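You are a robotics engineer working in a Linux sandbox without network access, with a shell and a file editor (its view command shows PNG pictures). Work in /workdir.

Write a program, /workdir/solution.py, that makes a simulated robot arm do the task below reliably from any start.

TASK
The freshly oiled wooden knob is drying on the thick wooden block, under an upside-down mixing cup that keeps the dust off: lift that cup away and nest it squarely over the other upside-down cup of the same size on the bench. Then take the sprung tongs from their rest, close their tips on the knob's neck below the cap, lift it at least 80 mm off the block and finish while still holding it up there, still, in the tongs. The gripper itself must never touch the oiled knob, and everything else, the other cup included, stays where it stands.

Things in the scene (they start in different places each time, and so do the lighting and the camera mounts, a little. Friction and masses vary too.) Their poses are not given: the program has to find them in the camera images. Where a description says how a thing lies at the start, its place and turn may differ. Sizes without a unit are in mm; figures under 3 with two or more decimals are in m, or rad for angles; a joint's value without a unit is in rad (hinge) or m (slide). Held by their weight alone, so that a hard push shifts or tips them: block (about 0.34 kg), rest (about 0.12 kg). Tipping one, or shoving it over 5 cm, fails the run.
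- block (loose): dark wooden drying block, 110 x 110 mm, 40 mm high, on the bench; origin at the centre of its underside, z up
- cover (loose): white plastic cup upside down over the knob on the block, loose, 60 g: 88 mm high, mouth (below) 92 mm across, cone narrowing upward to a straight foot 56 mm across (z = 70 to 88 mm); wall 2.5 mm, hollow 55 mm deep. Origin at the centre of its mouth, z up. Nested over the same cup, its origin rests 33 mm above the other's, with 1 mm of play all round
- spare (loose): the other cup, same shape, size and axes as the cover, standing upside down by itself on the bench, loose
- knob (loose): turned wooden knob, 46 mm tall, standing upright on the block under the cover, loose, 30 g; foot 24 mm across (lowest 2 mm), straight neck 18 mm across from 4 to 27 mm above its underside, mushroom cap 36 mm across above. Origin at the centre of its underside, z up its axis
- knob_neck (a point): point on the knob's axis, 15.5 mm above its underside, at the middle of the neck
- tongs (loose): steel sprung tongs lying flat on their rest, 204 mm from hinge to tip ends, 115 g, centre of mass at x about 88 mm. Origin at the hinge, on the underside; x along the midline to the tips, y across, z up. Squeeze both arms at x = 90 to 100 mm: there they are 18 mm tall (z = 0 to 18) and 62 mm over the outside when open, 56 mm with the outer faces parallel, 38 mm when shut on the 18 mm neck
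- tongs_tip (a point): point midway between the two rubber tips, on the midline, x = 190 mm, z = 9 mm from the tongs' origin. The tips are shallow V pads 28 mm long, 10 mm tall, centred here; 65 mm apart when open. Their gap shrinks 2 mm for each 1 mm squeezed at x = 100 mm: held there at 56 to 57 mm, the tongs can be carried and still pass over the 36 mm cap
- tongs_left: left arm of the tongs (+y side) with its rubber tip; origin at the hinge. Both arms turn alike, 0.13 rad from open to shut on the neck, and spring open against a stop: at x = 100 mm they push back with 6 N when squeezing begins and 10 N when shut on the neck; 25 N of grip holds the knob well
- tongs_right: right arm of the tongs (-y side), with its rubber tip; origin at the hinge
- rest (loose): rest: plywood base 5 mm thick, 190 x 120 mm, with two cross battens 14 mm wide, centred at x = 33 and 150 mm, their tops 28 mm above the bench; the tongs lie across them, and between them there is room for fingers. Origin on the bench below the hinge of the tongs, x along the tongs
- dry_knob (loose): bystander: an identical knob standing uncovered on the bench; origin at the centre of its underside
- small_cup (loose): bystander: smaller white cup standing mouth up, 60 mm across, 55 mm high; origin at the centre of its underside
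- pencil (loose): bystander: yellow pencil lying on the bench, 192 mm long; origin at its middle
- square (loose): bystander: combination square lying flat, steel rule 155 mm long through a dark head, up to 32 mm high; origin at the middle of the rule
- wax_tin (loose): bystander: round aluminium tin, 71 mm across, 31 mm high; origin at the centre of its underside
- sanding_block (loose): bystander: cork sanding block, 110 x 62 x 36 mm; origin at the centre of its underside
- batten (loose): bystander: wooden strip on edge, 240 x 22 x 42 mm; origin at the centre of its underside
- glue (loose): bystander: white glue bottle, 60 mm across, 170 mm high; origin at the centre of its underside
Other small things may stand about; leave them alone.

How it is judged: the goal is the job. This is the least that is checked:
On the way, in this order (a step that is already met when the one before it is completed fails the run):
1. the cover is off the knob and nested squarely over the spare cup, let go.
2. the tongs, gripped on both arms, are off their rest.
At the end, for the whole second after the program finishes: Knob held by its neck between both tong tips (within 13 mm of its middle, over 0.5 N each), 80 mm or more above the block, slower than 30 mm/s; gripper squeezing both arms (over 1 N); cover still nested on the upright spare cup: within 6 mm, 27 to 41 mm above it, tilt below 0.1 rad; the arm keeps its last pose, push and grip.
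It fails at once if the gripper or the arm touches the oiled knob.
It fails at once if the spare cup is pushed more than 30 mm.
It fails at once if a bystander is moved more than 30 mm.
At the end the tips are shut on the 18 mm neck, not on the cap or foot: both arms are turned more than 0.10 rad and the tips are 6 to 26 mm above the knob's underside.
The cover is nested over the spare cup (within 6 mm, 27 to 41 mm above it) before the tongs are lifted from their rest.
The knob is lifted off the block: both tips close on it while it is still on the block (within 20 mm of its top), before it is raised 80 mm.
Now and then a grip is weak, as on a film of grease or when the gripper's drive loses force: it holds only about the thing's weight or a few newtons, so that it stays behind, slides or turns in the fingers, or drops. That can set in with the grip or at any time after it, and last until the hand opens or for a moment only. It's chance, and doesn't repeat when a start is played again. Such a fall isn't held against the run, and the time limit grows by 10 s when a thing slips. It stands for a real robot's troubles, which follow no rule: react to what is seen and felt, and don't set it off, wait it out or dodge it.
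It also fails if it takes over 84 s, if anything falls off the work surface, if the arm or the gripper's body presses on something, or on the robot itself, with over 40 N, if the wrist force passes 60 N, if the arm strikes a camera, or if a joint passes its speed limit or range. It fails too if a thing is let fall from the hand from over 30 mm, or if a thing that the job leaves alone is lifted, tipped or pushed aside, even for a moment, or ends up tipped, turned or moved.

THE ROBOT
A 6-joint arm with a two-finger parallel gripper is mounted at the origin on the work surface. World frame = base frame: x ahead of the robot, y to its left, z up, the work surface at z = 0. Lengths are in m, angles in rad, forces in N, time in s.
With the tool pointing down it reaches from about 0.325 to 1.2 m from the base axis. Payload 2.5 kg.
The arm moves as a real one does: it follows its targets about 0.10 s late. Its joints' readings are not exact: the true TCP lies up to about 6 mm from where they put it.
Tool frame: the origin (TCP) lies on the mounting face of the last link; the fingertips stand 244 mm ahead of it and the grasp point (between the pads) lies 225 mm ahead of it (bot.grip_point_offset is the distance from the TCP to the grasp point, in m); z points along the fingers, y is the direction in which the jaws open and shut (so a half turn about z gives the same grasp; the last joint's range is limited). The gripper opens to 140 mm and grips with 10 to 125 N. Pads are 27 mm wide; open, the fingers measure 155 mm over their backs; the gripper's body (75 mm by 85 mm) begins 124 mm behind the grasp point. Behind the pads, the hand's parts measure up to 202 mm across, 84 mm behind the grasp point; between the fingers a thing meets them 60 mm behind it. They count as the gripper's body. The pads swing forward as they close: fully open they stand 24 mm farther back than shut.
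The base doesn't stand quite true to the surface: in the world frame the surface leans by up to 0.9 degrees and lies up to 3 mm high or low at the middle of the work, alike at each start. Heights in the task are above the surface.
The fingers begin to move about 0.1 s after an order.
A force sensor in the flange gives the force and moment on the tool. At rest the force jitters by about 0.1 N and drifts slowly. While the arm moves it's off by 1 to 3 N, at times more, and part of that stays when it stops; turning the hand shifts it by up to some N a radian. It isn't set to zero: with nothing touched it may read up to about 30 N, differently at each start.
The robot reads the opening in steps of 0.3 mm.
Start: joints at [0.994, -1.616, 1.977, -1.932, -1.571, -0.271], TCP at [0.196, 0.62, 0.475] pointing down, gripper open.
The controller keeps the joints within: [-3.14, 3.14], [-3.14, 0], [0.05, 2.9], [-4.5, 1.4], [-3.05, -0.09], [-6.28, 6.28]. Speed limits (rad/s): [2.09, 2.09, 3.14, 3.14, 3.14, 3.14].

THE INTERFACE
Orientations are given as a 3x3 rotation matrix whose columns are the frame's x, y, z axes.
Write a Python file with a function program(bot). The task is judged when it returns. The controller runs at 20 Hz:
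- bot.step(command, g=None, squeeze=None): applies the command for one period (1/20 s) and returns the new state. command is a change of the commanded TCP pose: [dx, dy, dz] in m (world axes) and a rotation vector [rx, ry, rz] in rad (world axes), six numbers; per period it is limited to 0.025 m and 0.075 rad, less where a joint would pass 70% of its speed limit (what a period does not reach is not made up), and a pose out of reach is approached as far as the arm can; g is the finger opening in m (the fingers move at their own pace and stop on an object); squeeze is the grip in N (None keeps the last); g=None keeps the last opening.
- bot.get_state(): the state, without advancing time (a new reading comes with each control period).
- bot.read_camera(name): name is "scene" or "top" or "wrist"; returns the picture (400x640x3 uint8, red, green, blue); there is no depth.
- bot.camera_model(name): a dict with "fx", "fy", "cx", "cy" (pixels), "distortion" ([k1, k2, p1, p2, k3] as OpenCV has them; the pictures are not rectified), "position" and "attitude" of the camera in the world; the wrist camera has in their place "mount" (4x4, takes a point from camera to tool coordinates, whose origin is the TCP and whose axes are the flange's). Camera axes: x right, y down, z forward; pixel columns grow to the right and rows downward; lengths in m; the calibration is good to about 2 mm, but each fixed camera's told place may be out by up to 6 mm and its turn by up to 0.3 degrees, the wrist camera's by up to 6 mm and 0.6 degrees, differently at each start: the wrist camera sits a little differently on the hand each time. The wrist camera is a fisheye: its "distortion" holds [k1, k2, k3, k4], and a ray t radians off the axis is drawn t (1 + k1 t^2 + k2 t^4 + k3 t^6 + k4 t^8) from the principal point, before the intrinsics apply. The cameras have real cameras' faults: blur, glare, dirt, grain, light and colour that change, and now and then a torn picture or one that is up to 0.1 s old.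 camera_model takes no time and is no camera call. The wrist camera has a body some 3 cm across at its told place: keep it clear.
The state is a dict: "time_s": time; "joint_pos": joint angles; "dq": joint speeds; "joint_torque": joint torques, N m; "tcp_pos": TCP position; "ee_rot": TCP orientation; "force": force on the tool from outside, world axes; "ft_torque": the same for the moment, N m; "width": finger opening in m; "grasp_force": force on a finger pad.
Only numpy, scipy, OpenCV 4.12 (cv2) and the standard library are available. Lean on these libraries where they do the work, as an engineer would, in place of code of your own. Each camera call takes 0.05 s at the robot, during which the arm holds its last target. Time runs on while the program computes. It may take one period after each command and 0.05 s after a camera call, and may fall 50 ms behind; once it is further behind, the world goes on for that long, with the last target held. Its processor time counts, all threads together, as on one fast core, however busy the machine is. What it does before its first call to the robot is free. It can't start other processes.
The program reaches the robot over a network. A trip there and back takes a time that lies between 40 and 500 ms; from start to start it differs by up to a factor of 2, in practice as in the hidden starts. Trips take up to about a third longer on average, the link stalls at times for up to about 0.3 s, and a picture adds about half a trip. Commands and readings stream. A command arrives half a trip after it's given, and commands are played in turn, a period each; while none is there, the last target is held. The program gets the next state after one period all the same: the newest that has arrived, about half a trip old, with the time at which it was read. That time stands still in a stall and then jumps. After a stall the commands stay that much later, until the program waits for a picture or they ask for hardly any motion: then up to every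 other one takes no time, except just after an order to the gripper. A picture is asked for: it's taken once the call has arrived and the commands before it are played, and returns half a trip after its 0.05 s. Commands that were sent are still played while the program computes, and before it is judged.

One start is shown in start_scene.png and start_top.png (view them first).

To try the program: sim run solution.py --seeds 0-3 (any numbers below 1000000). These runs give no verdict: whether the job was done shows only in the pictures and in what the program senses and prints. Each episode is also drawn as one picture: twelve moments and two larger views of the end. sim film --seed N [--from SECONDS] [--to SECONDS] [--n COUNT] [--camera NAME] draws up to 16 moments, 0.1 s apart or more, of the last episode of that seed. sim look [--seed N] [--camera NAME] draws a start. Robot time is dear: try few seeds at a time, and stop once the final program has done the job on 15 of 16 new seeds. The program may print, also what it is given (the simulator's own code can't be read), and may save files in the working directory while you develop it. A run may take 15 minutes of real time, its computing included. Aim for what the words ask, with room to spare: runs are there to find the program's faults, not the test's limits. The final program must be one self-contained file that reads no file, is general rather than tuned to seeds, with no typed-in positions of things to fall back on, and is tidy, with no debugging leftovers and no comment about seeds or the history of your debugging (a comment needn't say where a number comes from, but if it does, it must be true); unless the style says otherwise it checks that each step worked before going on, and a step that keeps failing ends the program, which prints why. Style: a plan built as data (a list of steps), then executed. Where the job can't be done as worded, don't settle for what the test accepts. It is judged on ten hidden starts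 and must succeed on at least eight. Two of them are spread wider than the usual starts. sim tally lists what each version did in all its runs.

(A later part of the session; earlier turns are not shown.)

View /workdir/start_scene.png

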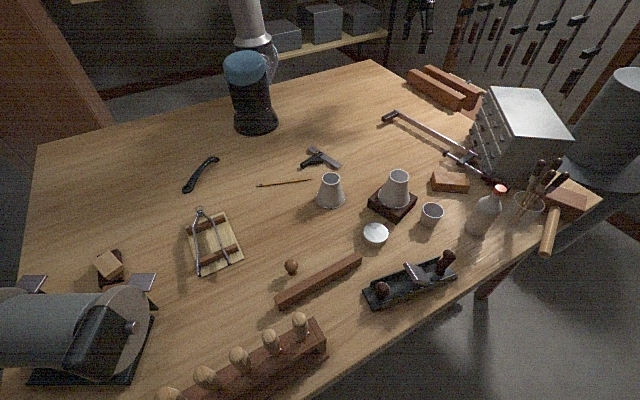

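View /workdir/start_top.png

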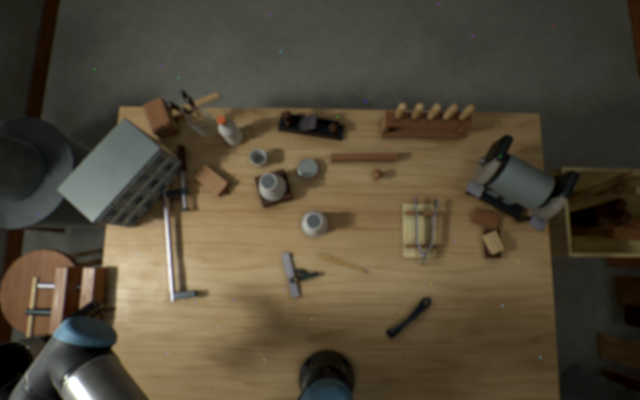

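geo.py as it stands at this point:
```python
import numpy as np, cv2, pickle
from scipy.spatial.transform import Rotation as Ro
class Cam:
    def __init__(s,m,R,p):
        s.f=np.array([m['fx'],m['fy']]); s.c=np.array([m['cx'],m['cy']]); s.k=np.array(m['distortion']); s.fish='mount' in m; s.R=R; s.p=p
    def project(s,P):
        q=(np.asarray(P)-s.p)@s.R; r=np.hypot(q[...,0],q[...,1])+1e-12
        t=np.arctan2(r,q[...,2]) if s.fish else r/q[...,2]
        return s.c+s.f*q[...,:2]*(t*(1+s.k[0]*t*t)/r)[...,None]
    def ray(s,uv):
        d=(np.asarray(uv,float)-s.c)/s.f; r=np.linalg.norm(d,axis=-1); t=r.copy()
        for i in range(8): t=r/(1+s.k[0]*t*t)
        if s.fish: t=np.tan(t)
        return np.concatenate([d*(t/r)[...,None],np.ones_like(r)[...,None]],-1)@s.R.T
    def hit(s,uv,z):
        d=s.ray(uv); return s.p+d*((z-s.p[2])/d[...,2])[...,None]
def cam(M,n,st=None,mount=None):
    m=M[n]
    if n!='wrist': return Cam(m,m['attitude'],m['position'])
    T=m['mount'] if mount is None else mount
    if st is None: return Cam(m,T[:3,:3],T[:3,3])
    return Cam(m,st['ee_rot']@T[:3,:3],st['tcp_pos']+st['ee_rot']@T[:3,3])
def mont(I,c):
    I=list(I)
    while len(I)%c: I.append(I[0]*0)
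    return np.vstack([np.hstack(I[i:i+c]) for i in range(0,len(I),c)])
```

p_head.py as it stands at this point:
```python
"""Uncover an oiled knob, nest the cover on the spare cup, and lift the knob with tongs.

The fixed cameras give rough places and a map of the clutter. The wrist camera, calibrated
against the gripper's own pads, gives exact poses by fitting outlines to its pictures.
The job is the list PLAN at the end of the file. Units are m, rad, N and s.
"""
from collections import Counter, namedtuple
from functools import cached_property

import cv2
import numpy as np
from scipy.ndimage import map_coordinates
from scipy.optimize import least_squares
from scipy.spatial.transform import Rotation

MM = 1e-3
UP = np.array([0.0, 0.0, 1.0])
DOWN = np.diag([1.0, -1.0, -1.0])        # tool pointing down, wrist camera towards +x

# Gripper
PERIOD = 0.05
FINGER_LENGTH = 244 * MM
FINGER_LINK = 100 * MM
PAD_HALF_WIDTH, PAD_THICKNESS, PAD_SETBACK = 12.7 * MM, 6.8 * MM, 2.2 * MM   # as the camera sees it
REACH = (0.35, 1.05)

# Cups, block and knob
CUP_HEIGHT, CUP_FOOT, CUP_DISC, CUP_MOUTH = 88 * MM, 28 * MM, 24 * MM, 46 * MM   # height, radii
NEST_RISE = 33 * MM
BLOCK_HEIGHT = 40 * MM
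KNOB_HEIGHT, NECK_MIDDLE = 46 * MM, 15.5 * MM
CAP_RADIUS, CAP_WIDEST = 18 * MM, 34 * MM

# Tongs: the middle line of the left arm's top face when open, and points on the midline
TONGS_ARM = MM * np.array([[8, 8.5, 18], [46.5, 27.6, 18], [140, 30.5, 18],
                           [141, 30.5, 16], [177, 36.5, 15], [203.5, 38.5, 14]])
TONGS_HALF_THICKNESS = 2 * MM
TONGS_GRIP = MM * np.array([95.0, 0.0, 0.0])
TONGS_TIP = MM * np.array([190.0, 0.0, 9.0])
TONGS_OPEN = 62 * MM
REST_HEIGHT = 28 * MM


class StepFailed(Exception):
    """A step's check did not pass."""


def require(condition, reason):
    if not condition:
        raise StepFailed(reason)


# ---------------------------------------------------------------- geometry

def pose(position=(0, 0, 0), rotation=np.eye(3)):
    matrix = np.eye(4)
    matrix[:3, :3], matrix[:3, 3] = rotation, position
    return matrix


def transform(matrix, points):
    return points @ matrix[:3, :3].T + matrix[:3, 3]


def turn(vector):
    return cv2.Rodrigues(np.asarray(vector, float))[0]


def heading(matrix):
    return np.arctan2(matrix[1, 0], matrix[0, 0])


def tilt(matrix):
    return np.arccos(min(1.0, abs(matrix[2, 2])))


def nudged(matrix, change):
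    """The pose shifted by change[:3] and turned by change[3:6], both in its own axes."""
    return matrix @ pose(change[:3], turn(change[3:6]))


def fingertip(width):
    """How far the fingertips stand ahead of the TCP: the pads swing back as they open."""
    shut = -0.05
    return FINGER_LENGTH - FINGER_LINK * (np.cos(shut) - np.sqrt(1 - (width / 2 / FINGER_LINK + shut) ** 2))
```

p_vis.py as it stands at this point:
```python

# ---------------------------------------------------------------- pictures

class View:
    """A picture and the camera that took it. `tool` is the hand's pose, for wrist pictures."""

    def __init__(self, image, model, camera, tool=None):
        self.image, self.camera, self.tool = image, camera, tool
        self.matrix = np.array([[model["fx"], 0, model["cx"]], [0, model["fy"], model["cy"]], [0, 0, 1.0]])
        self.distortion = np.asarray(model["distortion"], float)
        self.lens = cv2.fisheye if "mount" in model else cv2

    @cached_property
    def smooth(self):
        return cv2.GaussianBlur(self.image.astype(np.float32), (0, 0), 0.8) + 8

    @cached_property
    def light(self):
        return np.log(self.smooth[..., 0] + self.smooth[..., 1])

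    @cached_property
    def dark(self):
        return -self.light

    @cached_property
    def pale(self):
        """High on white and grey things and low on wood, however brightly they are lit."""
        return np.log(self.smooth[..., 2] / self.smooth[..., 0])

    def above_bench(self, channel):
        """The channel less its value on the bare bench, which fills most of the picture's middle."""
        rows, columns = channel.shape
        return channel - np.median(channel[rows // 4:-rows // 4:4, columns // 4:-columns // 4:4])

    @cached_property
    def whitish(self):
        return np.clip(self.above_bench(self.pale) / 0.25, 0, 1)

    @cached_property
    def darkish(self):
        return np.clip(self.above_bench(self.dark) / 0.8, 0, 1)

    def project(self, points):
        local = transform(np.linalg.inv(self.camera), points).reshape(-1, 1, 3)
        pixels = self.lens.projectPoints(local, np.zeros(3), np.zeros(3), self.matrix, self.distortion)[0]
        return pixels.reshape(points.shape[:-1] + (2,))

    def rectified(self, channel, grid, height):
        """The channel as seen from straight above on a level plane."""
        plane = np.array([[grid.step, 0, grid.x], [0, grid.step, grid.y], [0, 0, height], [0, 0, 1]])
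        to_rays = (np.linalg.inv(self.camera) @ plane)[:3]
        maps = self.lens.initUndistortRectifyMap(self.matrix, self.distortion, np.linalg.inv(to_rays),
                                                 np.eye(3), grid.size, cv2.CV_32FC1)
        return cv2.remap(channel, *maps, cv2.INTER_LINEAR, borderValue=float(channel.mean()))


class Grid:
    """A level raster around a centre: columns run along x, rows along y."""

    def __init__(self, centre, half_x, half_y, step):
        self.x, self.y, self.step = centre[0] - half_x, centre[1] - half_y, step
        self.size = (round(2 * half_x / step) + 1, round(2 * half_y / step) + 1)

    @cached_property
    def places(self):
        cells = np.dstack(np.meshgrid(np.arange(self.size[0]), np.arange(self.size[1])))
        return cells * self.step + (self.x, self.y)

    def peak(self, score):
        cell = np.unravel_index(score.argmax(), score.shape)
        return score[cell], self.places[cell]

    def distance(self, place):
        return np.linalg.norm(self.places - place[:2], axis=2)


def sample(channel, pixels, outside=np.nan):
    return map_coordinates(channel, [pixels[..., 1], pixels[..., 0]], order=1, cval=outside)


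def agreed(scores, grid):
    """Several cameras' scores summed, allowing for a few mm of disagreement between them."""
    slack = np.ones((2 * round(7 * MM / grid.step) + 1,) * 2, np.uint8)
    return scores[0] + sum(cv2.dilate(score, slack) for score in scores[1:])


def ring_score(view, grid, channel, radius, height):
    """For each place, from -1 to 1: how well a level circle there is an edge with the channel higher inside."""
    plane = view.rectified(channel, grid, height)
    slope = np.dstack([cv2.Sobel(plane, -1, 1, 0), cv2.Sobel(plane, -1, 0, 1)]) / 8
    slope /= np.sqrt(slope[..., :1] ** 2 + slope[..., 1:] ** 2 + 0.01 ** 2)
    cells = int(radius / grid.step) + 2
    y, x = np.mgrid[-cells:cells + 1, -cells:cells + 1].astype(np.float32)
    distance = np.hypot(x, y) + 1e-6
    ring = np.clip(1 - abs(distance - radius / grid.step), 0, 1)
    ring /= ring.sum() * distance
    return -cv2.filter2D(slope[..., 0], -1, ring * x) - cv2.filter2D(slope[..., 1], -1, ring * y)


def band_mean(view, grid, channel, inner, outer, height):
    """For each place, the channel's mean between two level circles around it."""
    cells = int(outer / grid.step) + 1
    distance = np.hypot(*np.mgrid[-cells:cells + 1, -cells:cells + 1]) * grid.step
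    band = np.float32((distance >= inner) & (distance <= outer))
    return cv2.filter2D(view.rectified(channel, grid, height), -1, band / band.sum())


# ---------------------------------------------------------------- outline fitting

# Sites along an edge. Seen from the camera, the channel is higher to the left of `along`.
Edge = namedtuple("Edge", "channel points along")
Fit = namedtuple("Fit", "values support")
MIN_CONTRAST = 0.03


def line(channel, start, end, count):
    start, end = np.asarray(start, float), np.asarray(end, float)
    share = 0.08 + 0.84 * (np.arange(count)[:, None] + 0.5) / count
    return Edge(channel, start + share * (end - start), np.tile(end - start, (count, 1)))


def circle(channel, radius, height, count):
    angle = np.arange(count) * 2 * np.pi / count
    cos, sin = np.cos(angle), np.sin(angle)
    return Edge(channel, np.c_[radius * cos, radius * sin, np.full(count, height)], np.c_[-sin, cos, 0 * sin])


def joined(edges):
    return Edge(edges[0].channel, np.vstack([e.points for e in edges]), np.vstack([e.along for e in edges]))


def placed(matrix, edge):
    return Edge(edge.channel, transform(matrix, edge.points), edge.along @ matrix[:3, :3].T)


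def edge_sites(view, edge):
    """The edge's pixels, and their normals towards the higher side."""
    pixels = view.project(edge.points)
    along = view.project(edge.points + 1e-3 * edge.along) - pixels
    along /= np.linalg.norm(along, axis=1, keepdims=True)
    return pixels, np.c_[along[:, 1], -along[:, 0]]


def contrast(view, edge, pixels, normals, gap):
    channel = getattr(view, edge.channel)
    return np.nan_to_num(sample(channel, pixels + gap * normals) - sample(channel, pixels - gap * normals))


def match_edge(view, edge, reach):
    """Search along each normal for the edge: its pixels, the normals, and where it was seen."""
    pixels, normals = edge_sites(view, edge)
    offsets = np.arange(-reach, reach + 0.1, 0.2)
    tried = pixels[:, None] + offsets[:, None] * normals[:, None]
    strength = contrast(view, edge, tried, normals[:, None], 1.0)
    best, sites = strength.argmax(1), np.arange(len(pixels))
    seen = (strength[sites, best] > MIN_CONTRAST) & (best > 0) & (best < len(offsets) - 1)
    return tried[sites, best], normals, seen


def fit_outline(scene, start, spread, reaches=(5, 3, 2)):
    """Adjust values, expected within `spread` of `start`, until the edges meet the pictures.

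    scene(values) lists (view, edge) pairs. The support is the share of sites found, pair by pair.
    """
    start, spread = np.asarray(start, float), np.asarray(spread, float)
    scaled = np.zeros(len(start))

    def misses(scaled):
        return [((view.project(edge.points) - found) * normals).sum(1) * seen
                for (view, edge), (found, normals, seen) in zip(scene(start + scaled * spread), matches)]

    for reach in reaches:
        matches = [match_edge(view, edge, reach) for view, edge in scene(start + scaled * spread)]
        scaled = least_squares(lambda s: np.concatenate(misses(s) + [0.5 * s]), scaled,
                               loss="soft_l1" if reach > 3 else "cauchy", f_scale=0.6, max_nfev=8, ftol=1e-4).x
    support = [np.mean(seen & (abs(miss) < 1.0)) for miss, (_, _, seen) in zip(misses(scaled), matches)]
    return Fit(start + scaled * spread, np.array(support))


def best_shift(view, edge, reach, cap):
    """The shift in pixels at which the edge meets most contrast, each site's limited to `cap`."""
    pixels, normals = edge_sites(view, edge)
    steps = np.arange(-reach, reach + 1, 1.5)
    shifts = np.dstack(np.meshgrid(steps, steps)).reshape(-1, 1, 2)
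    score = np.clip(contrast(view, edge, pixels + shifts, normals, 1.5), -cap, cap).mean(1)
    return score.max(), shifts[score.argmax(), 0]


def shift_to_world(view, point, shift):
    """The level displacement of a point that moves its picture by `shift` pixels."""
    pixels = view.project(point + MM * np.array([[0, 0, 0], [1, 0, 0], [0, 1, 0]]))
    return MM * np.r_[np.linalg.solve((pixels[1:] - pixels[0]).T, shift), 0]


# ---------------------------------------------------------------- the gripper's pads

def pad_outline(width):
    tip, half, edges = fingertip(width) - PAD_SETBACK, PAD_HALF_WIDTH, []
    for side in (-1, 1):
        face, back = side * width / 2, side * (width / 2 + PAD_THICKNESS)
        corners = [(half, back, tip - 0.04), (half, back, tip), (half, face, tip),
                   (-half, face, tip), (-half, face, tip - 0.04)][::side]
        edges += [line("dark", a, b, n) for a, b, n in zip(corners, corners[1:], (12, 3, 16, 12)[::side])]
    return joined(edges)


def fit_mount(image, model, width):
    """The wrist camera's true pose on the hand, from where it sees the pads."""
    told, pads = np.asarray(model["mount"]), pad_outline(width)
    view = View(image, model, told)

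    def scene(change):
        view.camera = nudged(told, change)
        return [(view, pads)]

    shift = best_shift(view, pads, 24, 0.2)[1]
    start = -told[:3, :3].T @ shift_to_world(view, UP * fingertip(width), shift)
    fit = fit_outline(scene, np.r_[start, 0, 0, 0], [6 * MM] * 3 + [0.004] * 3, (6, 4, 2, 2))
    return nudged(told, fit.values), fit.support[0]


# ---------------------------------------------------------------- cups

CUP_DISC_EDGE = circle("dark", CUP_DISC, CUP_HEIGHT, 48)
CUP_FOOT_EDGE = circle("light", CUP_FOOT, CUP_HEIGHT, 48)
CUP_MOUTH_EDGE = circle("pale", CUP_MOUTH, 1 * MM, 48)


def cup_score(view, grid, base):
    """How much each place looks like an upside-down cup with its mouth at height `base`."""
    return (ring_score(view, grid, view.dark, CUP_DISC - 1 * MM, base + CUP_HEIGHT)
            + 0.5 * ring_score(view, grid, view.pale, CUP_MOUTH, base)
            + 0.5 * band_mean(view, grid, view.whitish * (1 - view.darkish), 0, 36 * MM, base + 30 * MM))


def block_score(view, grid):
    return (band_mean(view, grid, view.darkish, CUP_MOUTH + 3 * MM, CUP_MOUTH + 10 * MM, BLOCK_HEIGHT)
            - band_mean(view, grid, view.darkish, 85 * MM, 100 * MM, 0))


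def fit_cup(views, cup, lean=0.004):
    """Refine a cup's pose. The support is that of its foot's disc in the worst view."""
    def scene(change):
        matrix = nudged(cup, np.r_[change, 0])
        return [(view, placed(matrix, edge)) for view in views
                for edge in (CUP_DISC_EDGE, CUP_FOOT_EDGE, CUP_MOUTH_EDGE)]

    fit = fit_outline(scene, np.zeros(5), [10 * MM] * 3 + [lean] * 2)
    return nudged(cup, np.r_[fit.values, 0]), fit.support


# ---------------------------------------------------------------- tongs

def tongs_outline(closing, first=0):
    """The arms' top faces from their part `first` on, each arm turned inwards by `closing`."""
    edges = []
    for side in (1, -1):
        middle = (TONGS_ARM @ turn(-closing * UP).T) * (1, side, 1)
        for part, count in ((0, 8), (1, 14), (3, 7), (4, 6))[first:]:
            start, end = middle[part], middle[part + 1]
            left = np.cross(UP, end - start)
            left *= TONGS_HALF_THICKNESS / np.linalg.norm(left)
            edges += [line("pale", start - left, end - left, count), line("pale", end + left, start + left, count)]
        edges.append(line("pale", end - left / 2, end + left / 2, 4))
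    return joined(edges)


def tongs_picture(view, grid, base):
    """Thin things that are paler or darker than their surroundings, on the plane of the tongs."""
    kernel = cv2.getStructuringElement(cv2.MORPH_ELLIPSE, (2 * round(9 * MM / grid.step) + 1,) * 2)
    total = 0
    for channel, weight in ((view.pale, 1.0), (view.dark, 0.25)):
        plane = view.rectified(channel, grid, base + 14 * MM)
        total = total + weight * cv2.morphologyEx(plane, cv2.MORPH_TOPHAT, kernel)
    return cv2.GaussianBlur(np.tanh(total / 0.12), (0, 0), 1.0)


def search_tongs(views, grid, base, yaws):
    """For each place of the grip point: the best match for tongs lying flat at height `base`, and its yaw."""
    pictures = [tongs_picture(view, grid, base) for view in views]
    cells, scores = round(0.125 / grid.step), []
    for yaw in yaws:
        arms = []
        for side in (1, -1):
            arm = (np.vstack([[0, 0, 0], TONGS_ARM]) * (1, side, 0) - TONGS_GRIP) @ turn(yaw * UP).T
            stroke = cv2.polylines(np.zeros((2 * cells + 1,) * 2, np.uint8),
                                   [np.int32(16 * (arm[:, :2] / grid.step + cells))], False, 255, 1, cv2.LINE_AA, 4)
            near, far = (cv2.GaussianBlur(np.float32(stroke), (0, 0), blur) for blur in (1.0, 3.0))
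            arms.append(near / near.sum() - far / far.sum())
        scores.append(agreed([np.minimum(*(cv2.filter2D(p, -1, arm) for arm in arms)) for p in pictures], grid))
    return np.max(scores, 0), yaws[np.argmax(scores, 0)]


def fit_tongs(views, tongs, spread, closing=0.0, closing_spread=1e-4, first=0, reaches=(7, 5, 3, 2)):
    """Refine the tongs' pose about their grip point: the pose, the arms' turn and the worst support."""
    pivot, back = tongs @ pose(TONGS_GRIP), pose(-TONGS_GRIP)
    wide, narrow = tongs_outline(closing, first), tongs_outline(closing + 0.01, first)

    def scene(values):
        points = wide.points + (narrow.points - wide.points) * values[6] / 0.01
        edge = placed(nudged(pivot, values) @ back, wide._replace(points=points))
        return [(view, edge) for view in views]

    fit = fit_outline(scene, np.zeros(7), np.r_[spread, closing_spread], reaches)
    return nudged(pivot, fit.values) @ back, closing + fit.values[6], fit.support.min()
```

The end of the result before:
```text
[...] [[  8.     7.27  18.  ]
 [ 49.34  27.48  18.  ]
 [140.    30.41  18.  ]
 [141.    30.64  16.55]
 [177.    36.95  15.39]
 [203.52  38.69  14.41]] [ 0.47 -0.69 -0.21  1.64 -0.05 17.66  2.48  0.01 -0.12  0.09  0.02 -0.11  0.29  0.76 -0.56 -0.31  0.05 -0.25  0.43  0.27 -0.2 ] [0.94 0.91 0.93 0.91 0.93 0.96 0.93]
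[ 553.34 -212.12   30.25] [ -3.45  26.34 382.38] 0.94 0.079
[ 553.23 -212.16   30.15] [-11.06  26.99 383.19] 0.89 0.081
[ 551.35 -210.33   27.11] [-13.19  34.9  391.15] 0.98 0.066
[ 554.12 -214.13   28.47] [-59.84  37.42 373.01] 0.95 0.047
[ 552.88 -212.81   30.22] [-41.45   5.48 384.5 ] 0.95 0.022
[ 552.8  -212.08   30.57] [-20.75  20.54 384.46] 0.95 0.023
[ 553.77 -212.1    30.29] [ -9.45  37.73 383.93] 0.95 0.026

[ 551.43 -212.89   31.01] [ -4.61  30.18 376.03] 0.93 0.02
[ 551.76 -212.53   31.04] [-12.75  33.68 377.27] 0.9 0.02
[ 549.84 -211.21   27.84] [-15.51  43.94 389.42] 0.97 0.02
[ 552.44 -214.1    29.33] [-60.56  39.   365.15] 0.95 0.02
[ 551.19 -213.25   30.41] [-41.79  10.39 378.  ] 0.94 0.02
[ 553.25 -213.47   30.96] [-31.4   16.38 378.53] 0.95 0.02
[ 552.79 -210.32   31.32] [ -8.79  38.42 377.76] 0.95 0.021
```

```bash
cd /workdir; python3 - <<'E'
s=open('p_head.py').read()
s=s.replace("""[[8, 8.5, 18], [46.5, 27.6, 18], [140, 30.5, 18],
                           [141, 30.5, 16], [177, 36.5, 15], [203.5, 38.5, 14]]""","""[[8, 7.3, 18], [49, 27.5, 18], [140, 30.4, 18],
                           [141, 30.6, 16.3], [177, 36.9, 15.3], [203.7, 38.7, 14.3]]""").replace("TONGS_HALF_THICKNESS = 2 * MM","TONGS_HALF_THICKNESS = 2.4 * MM")
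open('p_head.py','w').write(s)
s=open('p_vis.py').read()
s+='''
# ---------------------------------------------------------------- knob

CAP_EDGE = circle("light", CAP_RADIUS, CAP_WIDEST, 48)


def fit_knob(views, knob, reach, height_spread):
    """Find the knob's cap within `reach` pixels of where it is expected: its position and the worst support."""
    shift = best_shift(views[-1], placed(pose(knob), CAP_EDGE), reach, 0.15)[1]
    start = knob + shift_to_world(views[-1], knob + CAP_WIDEST * UP, shift)
    fit = fit_outline(lambda place: [(view, placed(pose(place), CAP_EDGE)) for view in views],
                      start, [5 * MM, 5 * MM, height_spread], (4, 3, 2))
    return fit.values, fit.support.min()

'''
open('p_vis.py','w').write(s)
E
cat > p_act.py <<'E'

# ---------------------------------------------------------------- the arm

FAST, CARRY, GENTLE = (0.5, 1.6), (0.3, 0.7), (0.08, 0.35)     # top speed and acceleration
TURN_SPEED, TURN_ACCELERATION = 1.2, 3.0
BUMP_FORCE = 12.0


def hand_pose(tips, yaw, width):
    """The hand pointing down with its fingertips, at this opening, either side of `tips`."""
    return pose(tips + fingertip(width) * UP, turn(yaw * UP) @ DOWN)


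def shifted(matrix, offset):
    return pose(offset) @ matrix


class Arm:
    """Smooth moves, gripper orders and still pictures over the delayed link."""

    def __init__(self, bot):
        self.bot = bot
        self.state = bot.get_state()
        self.target = self.measured()
        self.opening = self.state["width"]
        self.wrist = bot.camera_model("wrist")
        self.mount = np.asarray(self.wrist["mount"])
        self.holding = None         # while something is held: a test of the state that says it still is
        self.doubts = 0

    def measured(self):
        return pose(self.state["tcp_pos"], self.state["ee_rot"])

    def step(self, shift=(0, 0, 0), spin=(0, 0, 0), squeeze=None):
        self.state = self.bot.step(np.r_[shift, spin], self.opening, squeeze)
        self.target = pose(self.target[:3, 3] + shift, turn(spin) @ self.target[:3, :3])
        self.doubts = self.doubts + 1 if self.holding and not self.holding(self.state) else 0

    def wait(self, seconds):
        for _ in range(round(seconds / PERIOD)):
            self.step()

    def move(self, goal, pace=FAST, guarded=False):
        """Go in a straight line. Stops and fails if the hold is lost or, when guarded, on a bump."""
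        shift = goal[:3, 3] - self.target[:3, 3]
        spin = Rotation.from_matrix(goal[:3, :3] @ self.target[:3, :3].T).as_rotvec()
        length, angle = np.linalg.norm(shift), np.linalg.norm(spin)
        duration = max(np.pi / 2 * max(length / pace[0], angle / TURN_SPEED),
                       np.pi * np.sqrt(max(length / pace[1], angle / TURN_ACCELERATION) / 2), PERIOD)
        progress = (1 - np.cos(np.linspace(0, np.pi, int(np.ceil(duration / PERIOD)) + 1))) / 2
        start, force = self.target, np.array(self.state["force"])
        for share in np.diff(progress):
            self.step(share * shift, share * spin)
            if guarded and np.linalg.norm(self.state["force"] - force) > BUMP_FORCE:
                self.move(start, CARRY)
                raise StepFailed("the hand bumped into something")
            if self.doubts >= 3:
                for slowing in (0.75, 0.5, 0.25):
                    self.step(slowing * share * shift, slowing * share * spin)
                self.holding = None
                raise StepFailed("the grip was lost")

    def rise_to(self, height, pace=FAST):
        """Go straight up until the fingertips are at least this high."""
        missing = height + FINGER_LENGTH - self.target[2, 3]
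        if missing > 1 * MM:
            self.move(shifted(self.target, missing * UP), pace)

    def grip(self, opening, squeeze=None, speed=0.25):
        """Move the fingers and wait until the readings show that they have stopped."""
        count = max(1, round(abs(opening - self.opening) / speed / PERIOD))
        for self.opening in np.linspace(self.opening, opening, count + 1)[1:]:
            self.step(squeeze=squeeze)
        self.wait(0.2)
        self.look()

    def look(self):
        """A wrist picture taken with the hand at rest."""
        for pause in (0.3, 0.15, 0.15, 0.3):
            self.wait(pause)
            image = self.bot.read_camera("wrist")
            self.state = self.bot.get_state()
            if abs(np.asarray(self.state["dq"])).max() < 0.01:
                break
        tool = self.measured()
        if np.linalg.norm(tool[:3, 3] - self.target[:3, 3]) > 3 * MM and abs(np.asarray(self.state["dq"])).max() < 0.01:
            self.target = tool
        return View(image, self.wrist, tool @ self.mount, tool)

    def fixed_views(self):
        models = {name: self.bot.camera_model(name) for name in ("scene", "top")}
        return [View(self.bot.read_camera(name), model, pose(model["position"], model["attitude"]))
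                for name, model in models.items()]


# ---------------------------------------------------------------- the steps

TRAVEL_HEIGHT = 0.21                    # fingertips above everything that stands on the bench
CUP_OPENING, CUP_DEPTH, CUP_SQUEEZE = 95 * MM, 15 * MM, 30.0
TONGS_OPENING, TONGS_CARRY, TONGS_DEPTH, TONGS_SQUEEZE = 95 * MM, 56.3 * MM, 3 * MM, 30.0
KNOB_LIFT = 105 * MM
WORK_AREA = ((0.6, 0.0), 0.36, 0.62)    # centre and half sizes of the part of the bench that is searched


def box(x, y, z):
    """Points filling the given x and y ranges at the heights z."""
    spans = [np.linspace(low, high, int((high - low) / 0.012) + 2) for low, high in (x, y)]
    return np.stack(np.meshgrid(*spans, z), -1).reshape(-1, 3)


# Room needed by the open hand, about its fingertips, and by the tongs, about their tips
HAND_ROOM = np.vstack([box((-0.03, 0.03), (-0.07, 0.07), [0]), box((-0.035, 0.035), (-0.105, 0.105), [0.06])])
TONGS_ROOM = np.vstack([box((-0.235, -0.06), (-0.05, 0.05), [-0.008]),
                        box((-0.125, -0.065), (-0.055, 0.055), [-0.015]),
                        box((-0.13, -0.06), (-0.095, 0.095), [0.05])])


class Job:
    """What is known of the scene, and the steps that act on it."""

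    def __init__(self, bot):
        self.arm = Arm(bot)
        self.overview = None        # the fixed cameras' pictures of the untouched bench
        self.pairs = None           # likely places of the spare cup and the cover, best first
        self.cup_yaw = None
        self.spare = self.cover = self.tongs = None     # poses in the world
        self.block_top = self.knob = None               # points
        self.in_hand = None         # pose of the held thing in the tool frame

    # ---- clutter

    def clutter(self, points, ignored=()):
        """From 0 to 1 for each point: no fixed camera sees bare bench through it."""
        seen = [sample(np.maximum(view.whitish, view.darkish), view.project(points), 1.0) for view in self.overview]
        blocked = np.clip(2 * np.min(seen, 0) - 0.6, 0, 1)
        for place in ignored:
            blocked[np.linalg.norm(points[:, :2] - place[:2], axis=1) < 70 * MM] = 0
        return blocked

    def clearest_yaw(self, cost, preferred, span):
        yaws = preferred + np.linspace(-span, span, 2 * round(span / 0.15) + 1)
        return min(yaws, key=lambda yaw: cost(yaw) + 0.01 * (yaw - preferred) ** 2)

    def near_spare(self, points):
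        """The points that come close to the nested cups."""
        return ((np.linalg.norm(points[:, :2] - self.spare[:2, 3], axis=1) < CUP_MOUTH + 10 * MM)
                & (points[:, 2] < self.spare[2, 3] + NEST_RISE + CUP_HEIGHT + 12 * MM))

    # ---- looking around

    def calibrate_camera(self):
        arm = self.arm
        mount, support = fit_mount(arm.look().image, arm.wrist, arm.state["width"])
        require(support > 0.6, "the pads are not clear in the wrist picture")
        arm.mount = mount

    def survey(self):
        self.overview = views = self.arm.fixed_views()
        grid = Grid(*WORK_AREA, 2.5 * MM)
        block = [0.5 * block_score(view, grid) for view in views]
        spares = agreed([cup_score(view, grid, 0) - sign * dark for view, dark, sign in zip(views, block, (0, 1))], grid)
        covers = agreed([cup_score(view, grid, BLOCK_HEIGHT) + dark for view, dark in zip(views, block)], grid)
        pairs = [(a + b, spare, cover) for a, spare in grid.peaks(spares, 3) for b, cover in grid.peaks(covers, 3)
                 if np.linalg.norm(spare - cover) > 2 * CUP_MOUTH]
        require(pairs, "no two cups are in sight")
        _, spare, cover = max(pairs, key=lambda pair: pair[0])
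        self.spare, self.cover = pose(np.r_[spare, 0]), pose(np.r_[cover, BLOCK_HEIGHT])
        grips = [np.r_[cover, BLOCK_HEIGHT + CUP_HEIGHT - CUP_DEPTH], np.r_[spare, NEST_RISE + CUP_HEIGHT - CUP_DEPTH]]
        self.cup_yaw = self.clearest_yaw(
            lambda yaw: sum(self.clutter(transform(pose(grip, turn(yaw * UP)), HAND_ROOM), grips).mean() for grip in grips),
            0.3, 1.3)
        print("survey", spare, cover, self.cup_yaw)

    # ---- the cover

    def view_from_above(self, place):
        """Bring the wrist camera over a place, at travel height, and look."""
        arm = self.arm
        arm.opening = CUP_OPENING
        arm.rise_to(TRAVEL_HEIGHT - 0.03)
        goal = hand_pose(np.r_[place[:2], TRAVEL_HEIGHT], self.cup_yaw, CUP_OPENING)
        arm.move(goal @ pose((-arm.mount[0, 3], 0, 0)))
        return arm.look()

    def cup_grip(self, cup):
        """The hand's pose for gripping a cup by its foot."""
        return cup @ hand_pose((CUP_HEIGHT - CUP_DEPTH) * UP, self.cup_yaw, 2 * CUP_FOOT)

    def measure_cup(self, rough, radius):
        """A cup's pose from two pictures, the second with the open fingers just above it."""
        high = self.view_from_above(rough[:3, 3])
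        grid = Grid(rough[:2, 3], radius + CUP_MOUTH, radius + CUP_MOUTH, 1.5 * MM)
        score, place = grid.peak(cup_score(high, grid, rough[2, 3]))
        cup, support = fit_cup([high], pose(np.r_[place, rough[2, 3]]))
        print("cup1", score, cup[:3, 3] * 1e3, tilt(cup), support)
        require(support[0] > 0.6, "no cup is in the wrist picture")
        self.arm.move(shifted(self.cup_grip(pose(cup[:3, 3])), 45 * MM * UP))
        cup, support = fit_cup([high, self.arm.look()], cup)
        print("cup2", cup[:3, 3] * 1e3, tilt(cup), support)
        require(support[3] > 0.6, "the two pictures of the cup disagree")
        return cup

    def measure_spare(self):
        self.spare = self.measure_cup(self.spare, 0.04)

    def measure_cover(self):
        self.cover = self.measure_cup(self.cover, 0.04)
        if self.block_top is None:
            self.block_top = self.cover[:3, 3]

    def grip_cover(self):
        arm = self.arm
        foot = transform(self.cover, CUP_HEIGHT * UP)
        arm.move(self.cup_grip(pose(foot - CUP_HEIGHT * UP)), GENTLE, guarded=True)
        arm.grip(2 * CUP_FOOT - 12 * MM, CUP_SQUEEZE, 0.15)
        print("grip", arm.state["width"], arm.state["grasp_force"])
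        require(abs(arm.state["width"] - 2 * CUP_FOOT) < 4 * MM, "the fingers did not close on the cover's foot")
        self.in_hand = np.linalg.inv(arm.measured()) @ self.cover
        arm.holding = lambda state: state["width"] > 2 * CUP_FOOT - 4 * MM

    def carry_cover(self):
        arm = self.arm
        above = self.cup_grip(shifted(pose(self.spare[:3, 3]), (CUP_HEIGHT + 20 * MM) * UP))
        arm.move(shifted(arm.target, (above[2, 3] - arm.target[2, 3]) * UP), (0.15, 0.5))
        arm.move(above, CARRY)
        view = arm.look()
        cover, support = fit_cup([view], view.tool @ self.in_hand)
        print("inhand", self.in_hand[:3, 3] * 1e3, (np.linalg.inv(view.tool) @ cover)[:3, 3] * 1e3, support)
        require(support[0] > 0.5, "the cover is not in the fingers")

    def nest_cover(self):
        arm = self.arm
        mouth = (arm.target @ self.in_hand)[:3, 3]
        arm.move(shifted(arm.target, self.spare[:3, 3] + (NEST_RISE + 2 * MM) * UP - mouth), GENTLE, guarded=True)
        arm.holding = None
        arm.wait(0.15)
        arm.grip(CUP_OPENING, speed=0.2)

    def check_nest(self):
        arm = self.arm
        arm.move(shifted(arm.target, 45 * MM * UP))
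        near = arm.look()
        cover, support = fit_cup([near, self.view_from_above(self.spare[:3, 3])], shifted(self.spare, NEST_RISE * UP))
        print("nest", (cover - self.spare)[:3, 3] * 1e3, tilt(cover), support)

    # ---- the tongs

    def tongs_grip(self, tongs):
        return hand_pose(transform(tongs, TONGS_GRIP) - TONGS_DEPTH * UP, heading(tongs), TONGS_CARRY)

    def find_tongs(self):
        grid = Grid(*WORK_AREA, 5 * MM)
        self.tongs = best_tongs(self.overview, grid, REST_HEIGHT, np.arange(-np.pi, np.pi, 0.14))[1]

    def measure_tongs(self):
        arm = self.arm
        arm.opening = TONGS_OPENING
        rough = self.tongs_grip(self.tongs) @ pose((-0.04, 0, 0))
        rough[2, 3] = TRAVEL_HEIGHT - 0.03 + FINGER_LENGTH
        arm.move(rough)
        high = arm.look()
        grid = Grid(transform(self.tongs, TONGS_GRIP), 0.15, 0.15, 2 * MM)
        score, tongs = best_tongs([high], grid, REST_HEIGHT, heading(self.tongs) + np.arange(-0.2, 0.21, 0.04))
        spread = [8 * MM] * 3 + [0.01, 0.02, 0.05]
        tongs, _, support = fit_tongs([high], tongs, spread)
        print("tongs1", score, transform(tongs, TONGS_GRIP) * 1e3, Rotation.from_matrix(tongs[:3, :3]).as_euler("xyz"), support)
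        require(support > 0.5, "the tongs are not in the wrist picture")
        arm.move(shifted(self.tongs_grip(tongs), 45 * MM * UP))
        self.tongs, _, support = fit_tongs([high, arm.look()], tongs, spread)
        print("tongs2", transform(self.tongs, TONGS_GRIP) * 1e3, Rotation.from_matrix(self.tongs[:3, :3]).as_euler("xyz"), support)
        require(support > 0.4, "the two pictures of the tongs disagree")

    def see_held_tongs(self, view, label):
        closing = (TONGS_OPEN - self.arm.state["width"]) / 2 / TONGS_GRIP[0]
        tongs, c, support = fit_tongs([view], view.tool @ self.in_hand, [5 * MM, 1 * MM, 3 * MM, 0.005, 0.05, 0.01], closing, 0.003)
        held = np.linalg.inv(view.tool) @ tongs
        print(label, transform(held, TONGS_GRIP) * 1e3, transform(held, TONGS_TIP) * 1e3, closing, c, support, self.arm.state["width"], self.arm.state["grasp_force"])
        return held

    def grip_tongs(self):
        arm = self.arm
        arm.move(self.tongs_grip(self.tongs), GENTLE, guarded=True)
        self.in_hand = np.linalg.inv(arm.target) @ self.tongs
        print("expect", transform(self.in_hand, TONGS_GRIP) * 1e3, transform(self.in_hand, TONGS_TIP) * 1e3)
        arm.grip(TONGS_CARRY, TONGS_SQUEEZE, 0.1)
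        self.see_held_tongs(arm.look(), "gripped")

    def lift_tongs(self):
        arm = self.arm
        arm.move(shifted(arm.target, 30 * MM * UP), GENTLE)
        self.see_held_tongs(arm.look(), "lifted")

    def tips_to(self, point, yaw):
        """The hand's pose that puts the tongs' tips at a point."""
        rotation = turn(yaw * UP) @ DOWN
        return pose(point - rotation @ transform(self.in_hand, TONGS_TIP), rotation)

    def carry_tongs(self):
        arm = self.arm
        neck = self.block_top + NECK_MIDDLE * UP

        def cost(yaw):
            room = transform(pose(neck, turn(yaw * UP)), TONGS_ROOM)
            return self.clutter(room, [neck]).mean() + 5 * self.near_spare(room).mean()

        yaw = self.clearest_yaw(cost, heading(arm.target), 2.0)
        print("yaw", yaw, cost(yaw))
        arm.rise_to(0.14, CARRY)
        above = self.tips_to(self.block_top + (KNOB_HEIGHT + 25 * MM) * UP, yaw)
        arm.move(shifted(above, (arm.target[2, 3] - above[2, 3]) * UP), CARRY)
        arm.move(above, CARRY)

    def lower_tongs(self):
        arm = self.arm
        view = arm.look()
        self.see_held_tongs(view, "hover")
        self.knob, support = fit_knob([view], self.block_top, 36, 1 * MM)
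        print("knob", self.knob * 1e3, self.block_top * 1e3, support)
        neck = np.r_[self.knob[:2], self.block_top[2] + NECK_MIDDLE]
        goal = self.tips_to(neck, heading(arm.target))
        arm.move(shifted(goal, (KNOB_HEIGHT - NECK_MIDDLE + 15 * MM) * UP), GENTLE)
        arm.move(goal, GENTLE, guarded=True)
        low = arm.look()
        self.see_held_tongs(low, "low")
        print("knob", *fit_knob([low], self.knob, 6, 5 * MM))

    def close_tongs(self):
        arm = self.arm
        arm.grip(30 * MM, TONGS_SQUEEZE, 0.025)
        view = arm.look()
        self.see_held_tongs(view, "closed")
        print("knob", *fit_knob([view], self.knob, 6, 5 * MM))

    def lift_knob(self):
        arm = self.arm
        arm.move(shifted(arm.target, KNOB_LIFT * UP), (0.12, 0.35))
        view = arm.look()
        self.see_held_tongs(view, "up")
        print("knob", *fit_knob([view], self.knob + KNOB_LIFT * UP, 6, 5 * MM))


def program(bot):
    np.set_printoptions(precision=3, suppress=True)
    job = Job(bot)
    for n in "calibrate_camera survey measure_spare measure_cover grip_cover carry_cover nest_cover check_nest find_tongs measure_tongs grip_tongs lift_tongs carry_tongs lower_tongs close_tongs lift_knob".split():
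        getattr(job, n)()
        print(f"{job.arm.state['time_s']:.1f} {n}")
E
python3 - <<'E'
s=open('/workdir/p_vis.py').read()
s=s.replace('''    def distance(self''','''    def peaks(self, score, count):
        score, found = score.copy(), []
        for _ in range(count):
            found.append(self.peak(score))
            score[self.distance(found[-1][1]) < 60 * MM] = -np.inf
        return found

    def distance(self''')
s=s.replace('def search_tongs','def best_tongs').replace('For each place of the grip point: the best match for tongs lying flat at height `base`, and its yaw.','The score and pose of the best match for tongs lying flat at height `base`.')
s=s.replace('''    return np.max(scores, 0), yaws[np.argmax(scores, 0)]''','''    (score, place), yaw = max(zip(map(grid.peak, scores), yaws), key=lambda match: match[0][0])
    return score, pose(np.r_[place, base], turn(yaw * UP)) @ pose(-TONGS_GRIP)''')
open('/workdir/p_vis.py','w').write(s)
E
cat > p_rec.py <<'E'

_program = program
def program(bot):
    import pickle, hashlib
    np.set_printoptions(precision=3, suppress=True)
    class P:
        def __init__(s): s.D=dict(M={n:bot.camera_model(n) for n in ('scene','top','wrist')},shots=[],log=[])
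        def camera_model(s,n): return bot.camera_model(n)
        def get_state(s): return bot.get_state()
        def step(s,c,g=None,q=None):
            st=bot.step(c,g,q); s.D['log'].append((c,g,st)); return st
        def read_camera(s,n):
            im=bot.read_camera(n); s.D['shots'].append((n,im,bot.get_state())); return im
    p=P()
    try: _program(p)
    finally:
        k=hashlib.md5(p.D['M']['scene']['position'].tobytes()).hexdigest()[:6]
        print('REC',k); pickle.dump(p.D,open(f'd/r_{k}.pkl','wb'))
E
cat > go.sh <<'E'
cat p_head.py p_vis.py p_act.py > solution.py; cat solution.py p_rec.py > dev.py
sim run dev.py --seeds $1 > d/last.txt; cat d/last.txt
python3 - <<'P'
import re,os
for m in re.finditer(r'seed (\d+): (?:(?!seed \d+: ).)*?REC (\w+)',open('d/last.txt').read(),re.S):
    os.rename(f'd/r_{m[2]}.pkl',f'd/r{m[1]}.pkl')
P
E
cat > shots.py <<'E'
from geo import *
import sys
D=pickle.load(open(f'd/r{sys.argv[1]}.pkl','rb')); S=D['shots']
idx=eval(sys.argv[2]) if len(sys.argv)>2 else range(len(S))
sc=float(sys.argv[3]) if len(sys.argv)>3 else .6
cv2.imwrite('m.png',mont([cv2.putText(cv2.resize(S[i][1][...,::-1],None,fx=sc,fy=sc,interpolation=cv2.INTER_AREA),f"{i} {S[i][2]['time_s']:.1f}",(5,18),0,.6,(0,255,255),1) for i in idx],int(3.05/sc)))
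E
bash go.sh 1; python3 shots.py 1
```

View /workdir/m.png

```text
seed 1: ran (38.16 s, 0.87 s of it while the program computed)
  peaks (forces smoothed over 0.04 s; joint_speed as a share of its limit): {'wrist_N': 8.85, 'joint_speed': 0.46}
  printed:
    0.5 calibrate_camera
    survey [0.713 0.01 ] [0.455 0.32 ] 0.3
    0.5 survey
    cup1 1.5781282 [715.38    9.388   5.836] 0.012801206946844654 [1.    0.667 0.354]
    cup2 [717.078   9.3     5.558] 0.025783737850566802 [0.875 0.583 0.417 0.771 0.708 0.354]
    5.3 measure_spare
    cup1 1.5060112 [451.178 325.141  41.843] 0.01881842173272858 [1.    0.688 0.271]
    cup2 [452.073 325.518  41.75 ] 0.02312811622557622 [1.    0.667 0.333 0.979 0.708 0.292]
    8.7 measure_cover
    grip 0.053871999999999996 29.956792797893286
    10.7 grip_cover
    inhand [  1.289  -1.223 314.764] [  2.78    0.586 313.7  ] [1.    0.583 0.229]
    14.3 carry_cover
    16.9 nest_cover
    nest [ 0.093 -1.105 33.115] 0.017420055786672658 [0.938 0.708 0.146 0.958 0.625 0.396]
    19.1 check_nest
    19.1 find_tongs
    tongs1 0.22426821 [ 551.976 -213.96    31.544] [-0.058  0.017  0.379] 0.918918918918919
    tongs2 [ 552.109 -213.02    31.543] [-0.036  0.022  0.377] 0.7837837837837838
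    22.1 measure_tongs
    expect [ -0.     -0.    238.408] [ 95.175  -0.32  231.51 ]
    gripped [  0.088   0.546 239.836] [ 95.452   0.47  236.422] 0.028757894736842125 0.021276932116210377 0.8108108108108109 0.056535999999999996 7.796900421380997
    24.7 grip_tongs
    lifted [  0.443   0.591 241.746] [ 95.814   0.549 238.526] 0.028757894736842125 0.019493877951257003 0.668918918918919 0.056535999999999996 6.803200542926788
    25.9 lift_tongs
    yaw 0.37719773536755236 0.024915430694818497
    30.1 carry_tongs
    hover [  0.823   0.467 243.434] [ 96.208   0.718 240.654] 0.028757894736842125 0.016491228722151807 0.6621621621621622 0.056535999999999996 6.800937205553055
    knob [446.232 321.249  47.571] [452.073 325.518  41.75 ] 1.0
    low [ -0.594   0.163 238.364] [ 93.912   0.458 225.151] 0.028757894736842125 0.029470546010986785 0.5337837837837838 0.056535999999999996 6.8009767681360245
    knob [0.446 0.321 0.046] 1.0
    32.5 lower_tongs
    closed [  0.052   1.084 237.21 ] [ 95.288   0.384 231.231] 0.13002105263157895 0.12932487021896555 0.5067567567567568 0.037295999999999996 29.35379289323464
    knob [0.446 0.321 0.046] 0.8958333333333334
    34.8 close_tongs
    up [  1.727   0.702 242.069] [ 97.152   1.031 241.928] 0.13002105263157895 0.1262694520826822 0.43243243243243246 0.037295999999999996 29.392246941570193
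    knob [0.446 0.321 0.149] 0.8333333333333334
    36.7 lift_knob
    REC d989b4
seed 1 drawn, picture: /workdir/pics/film_19_1.png
1 run
```

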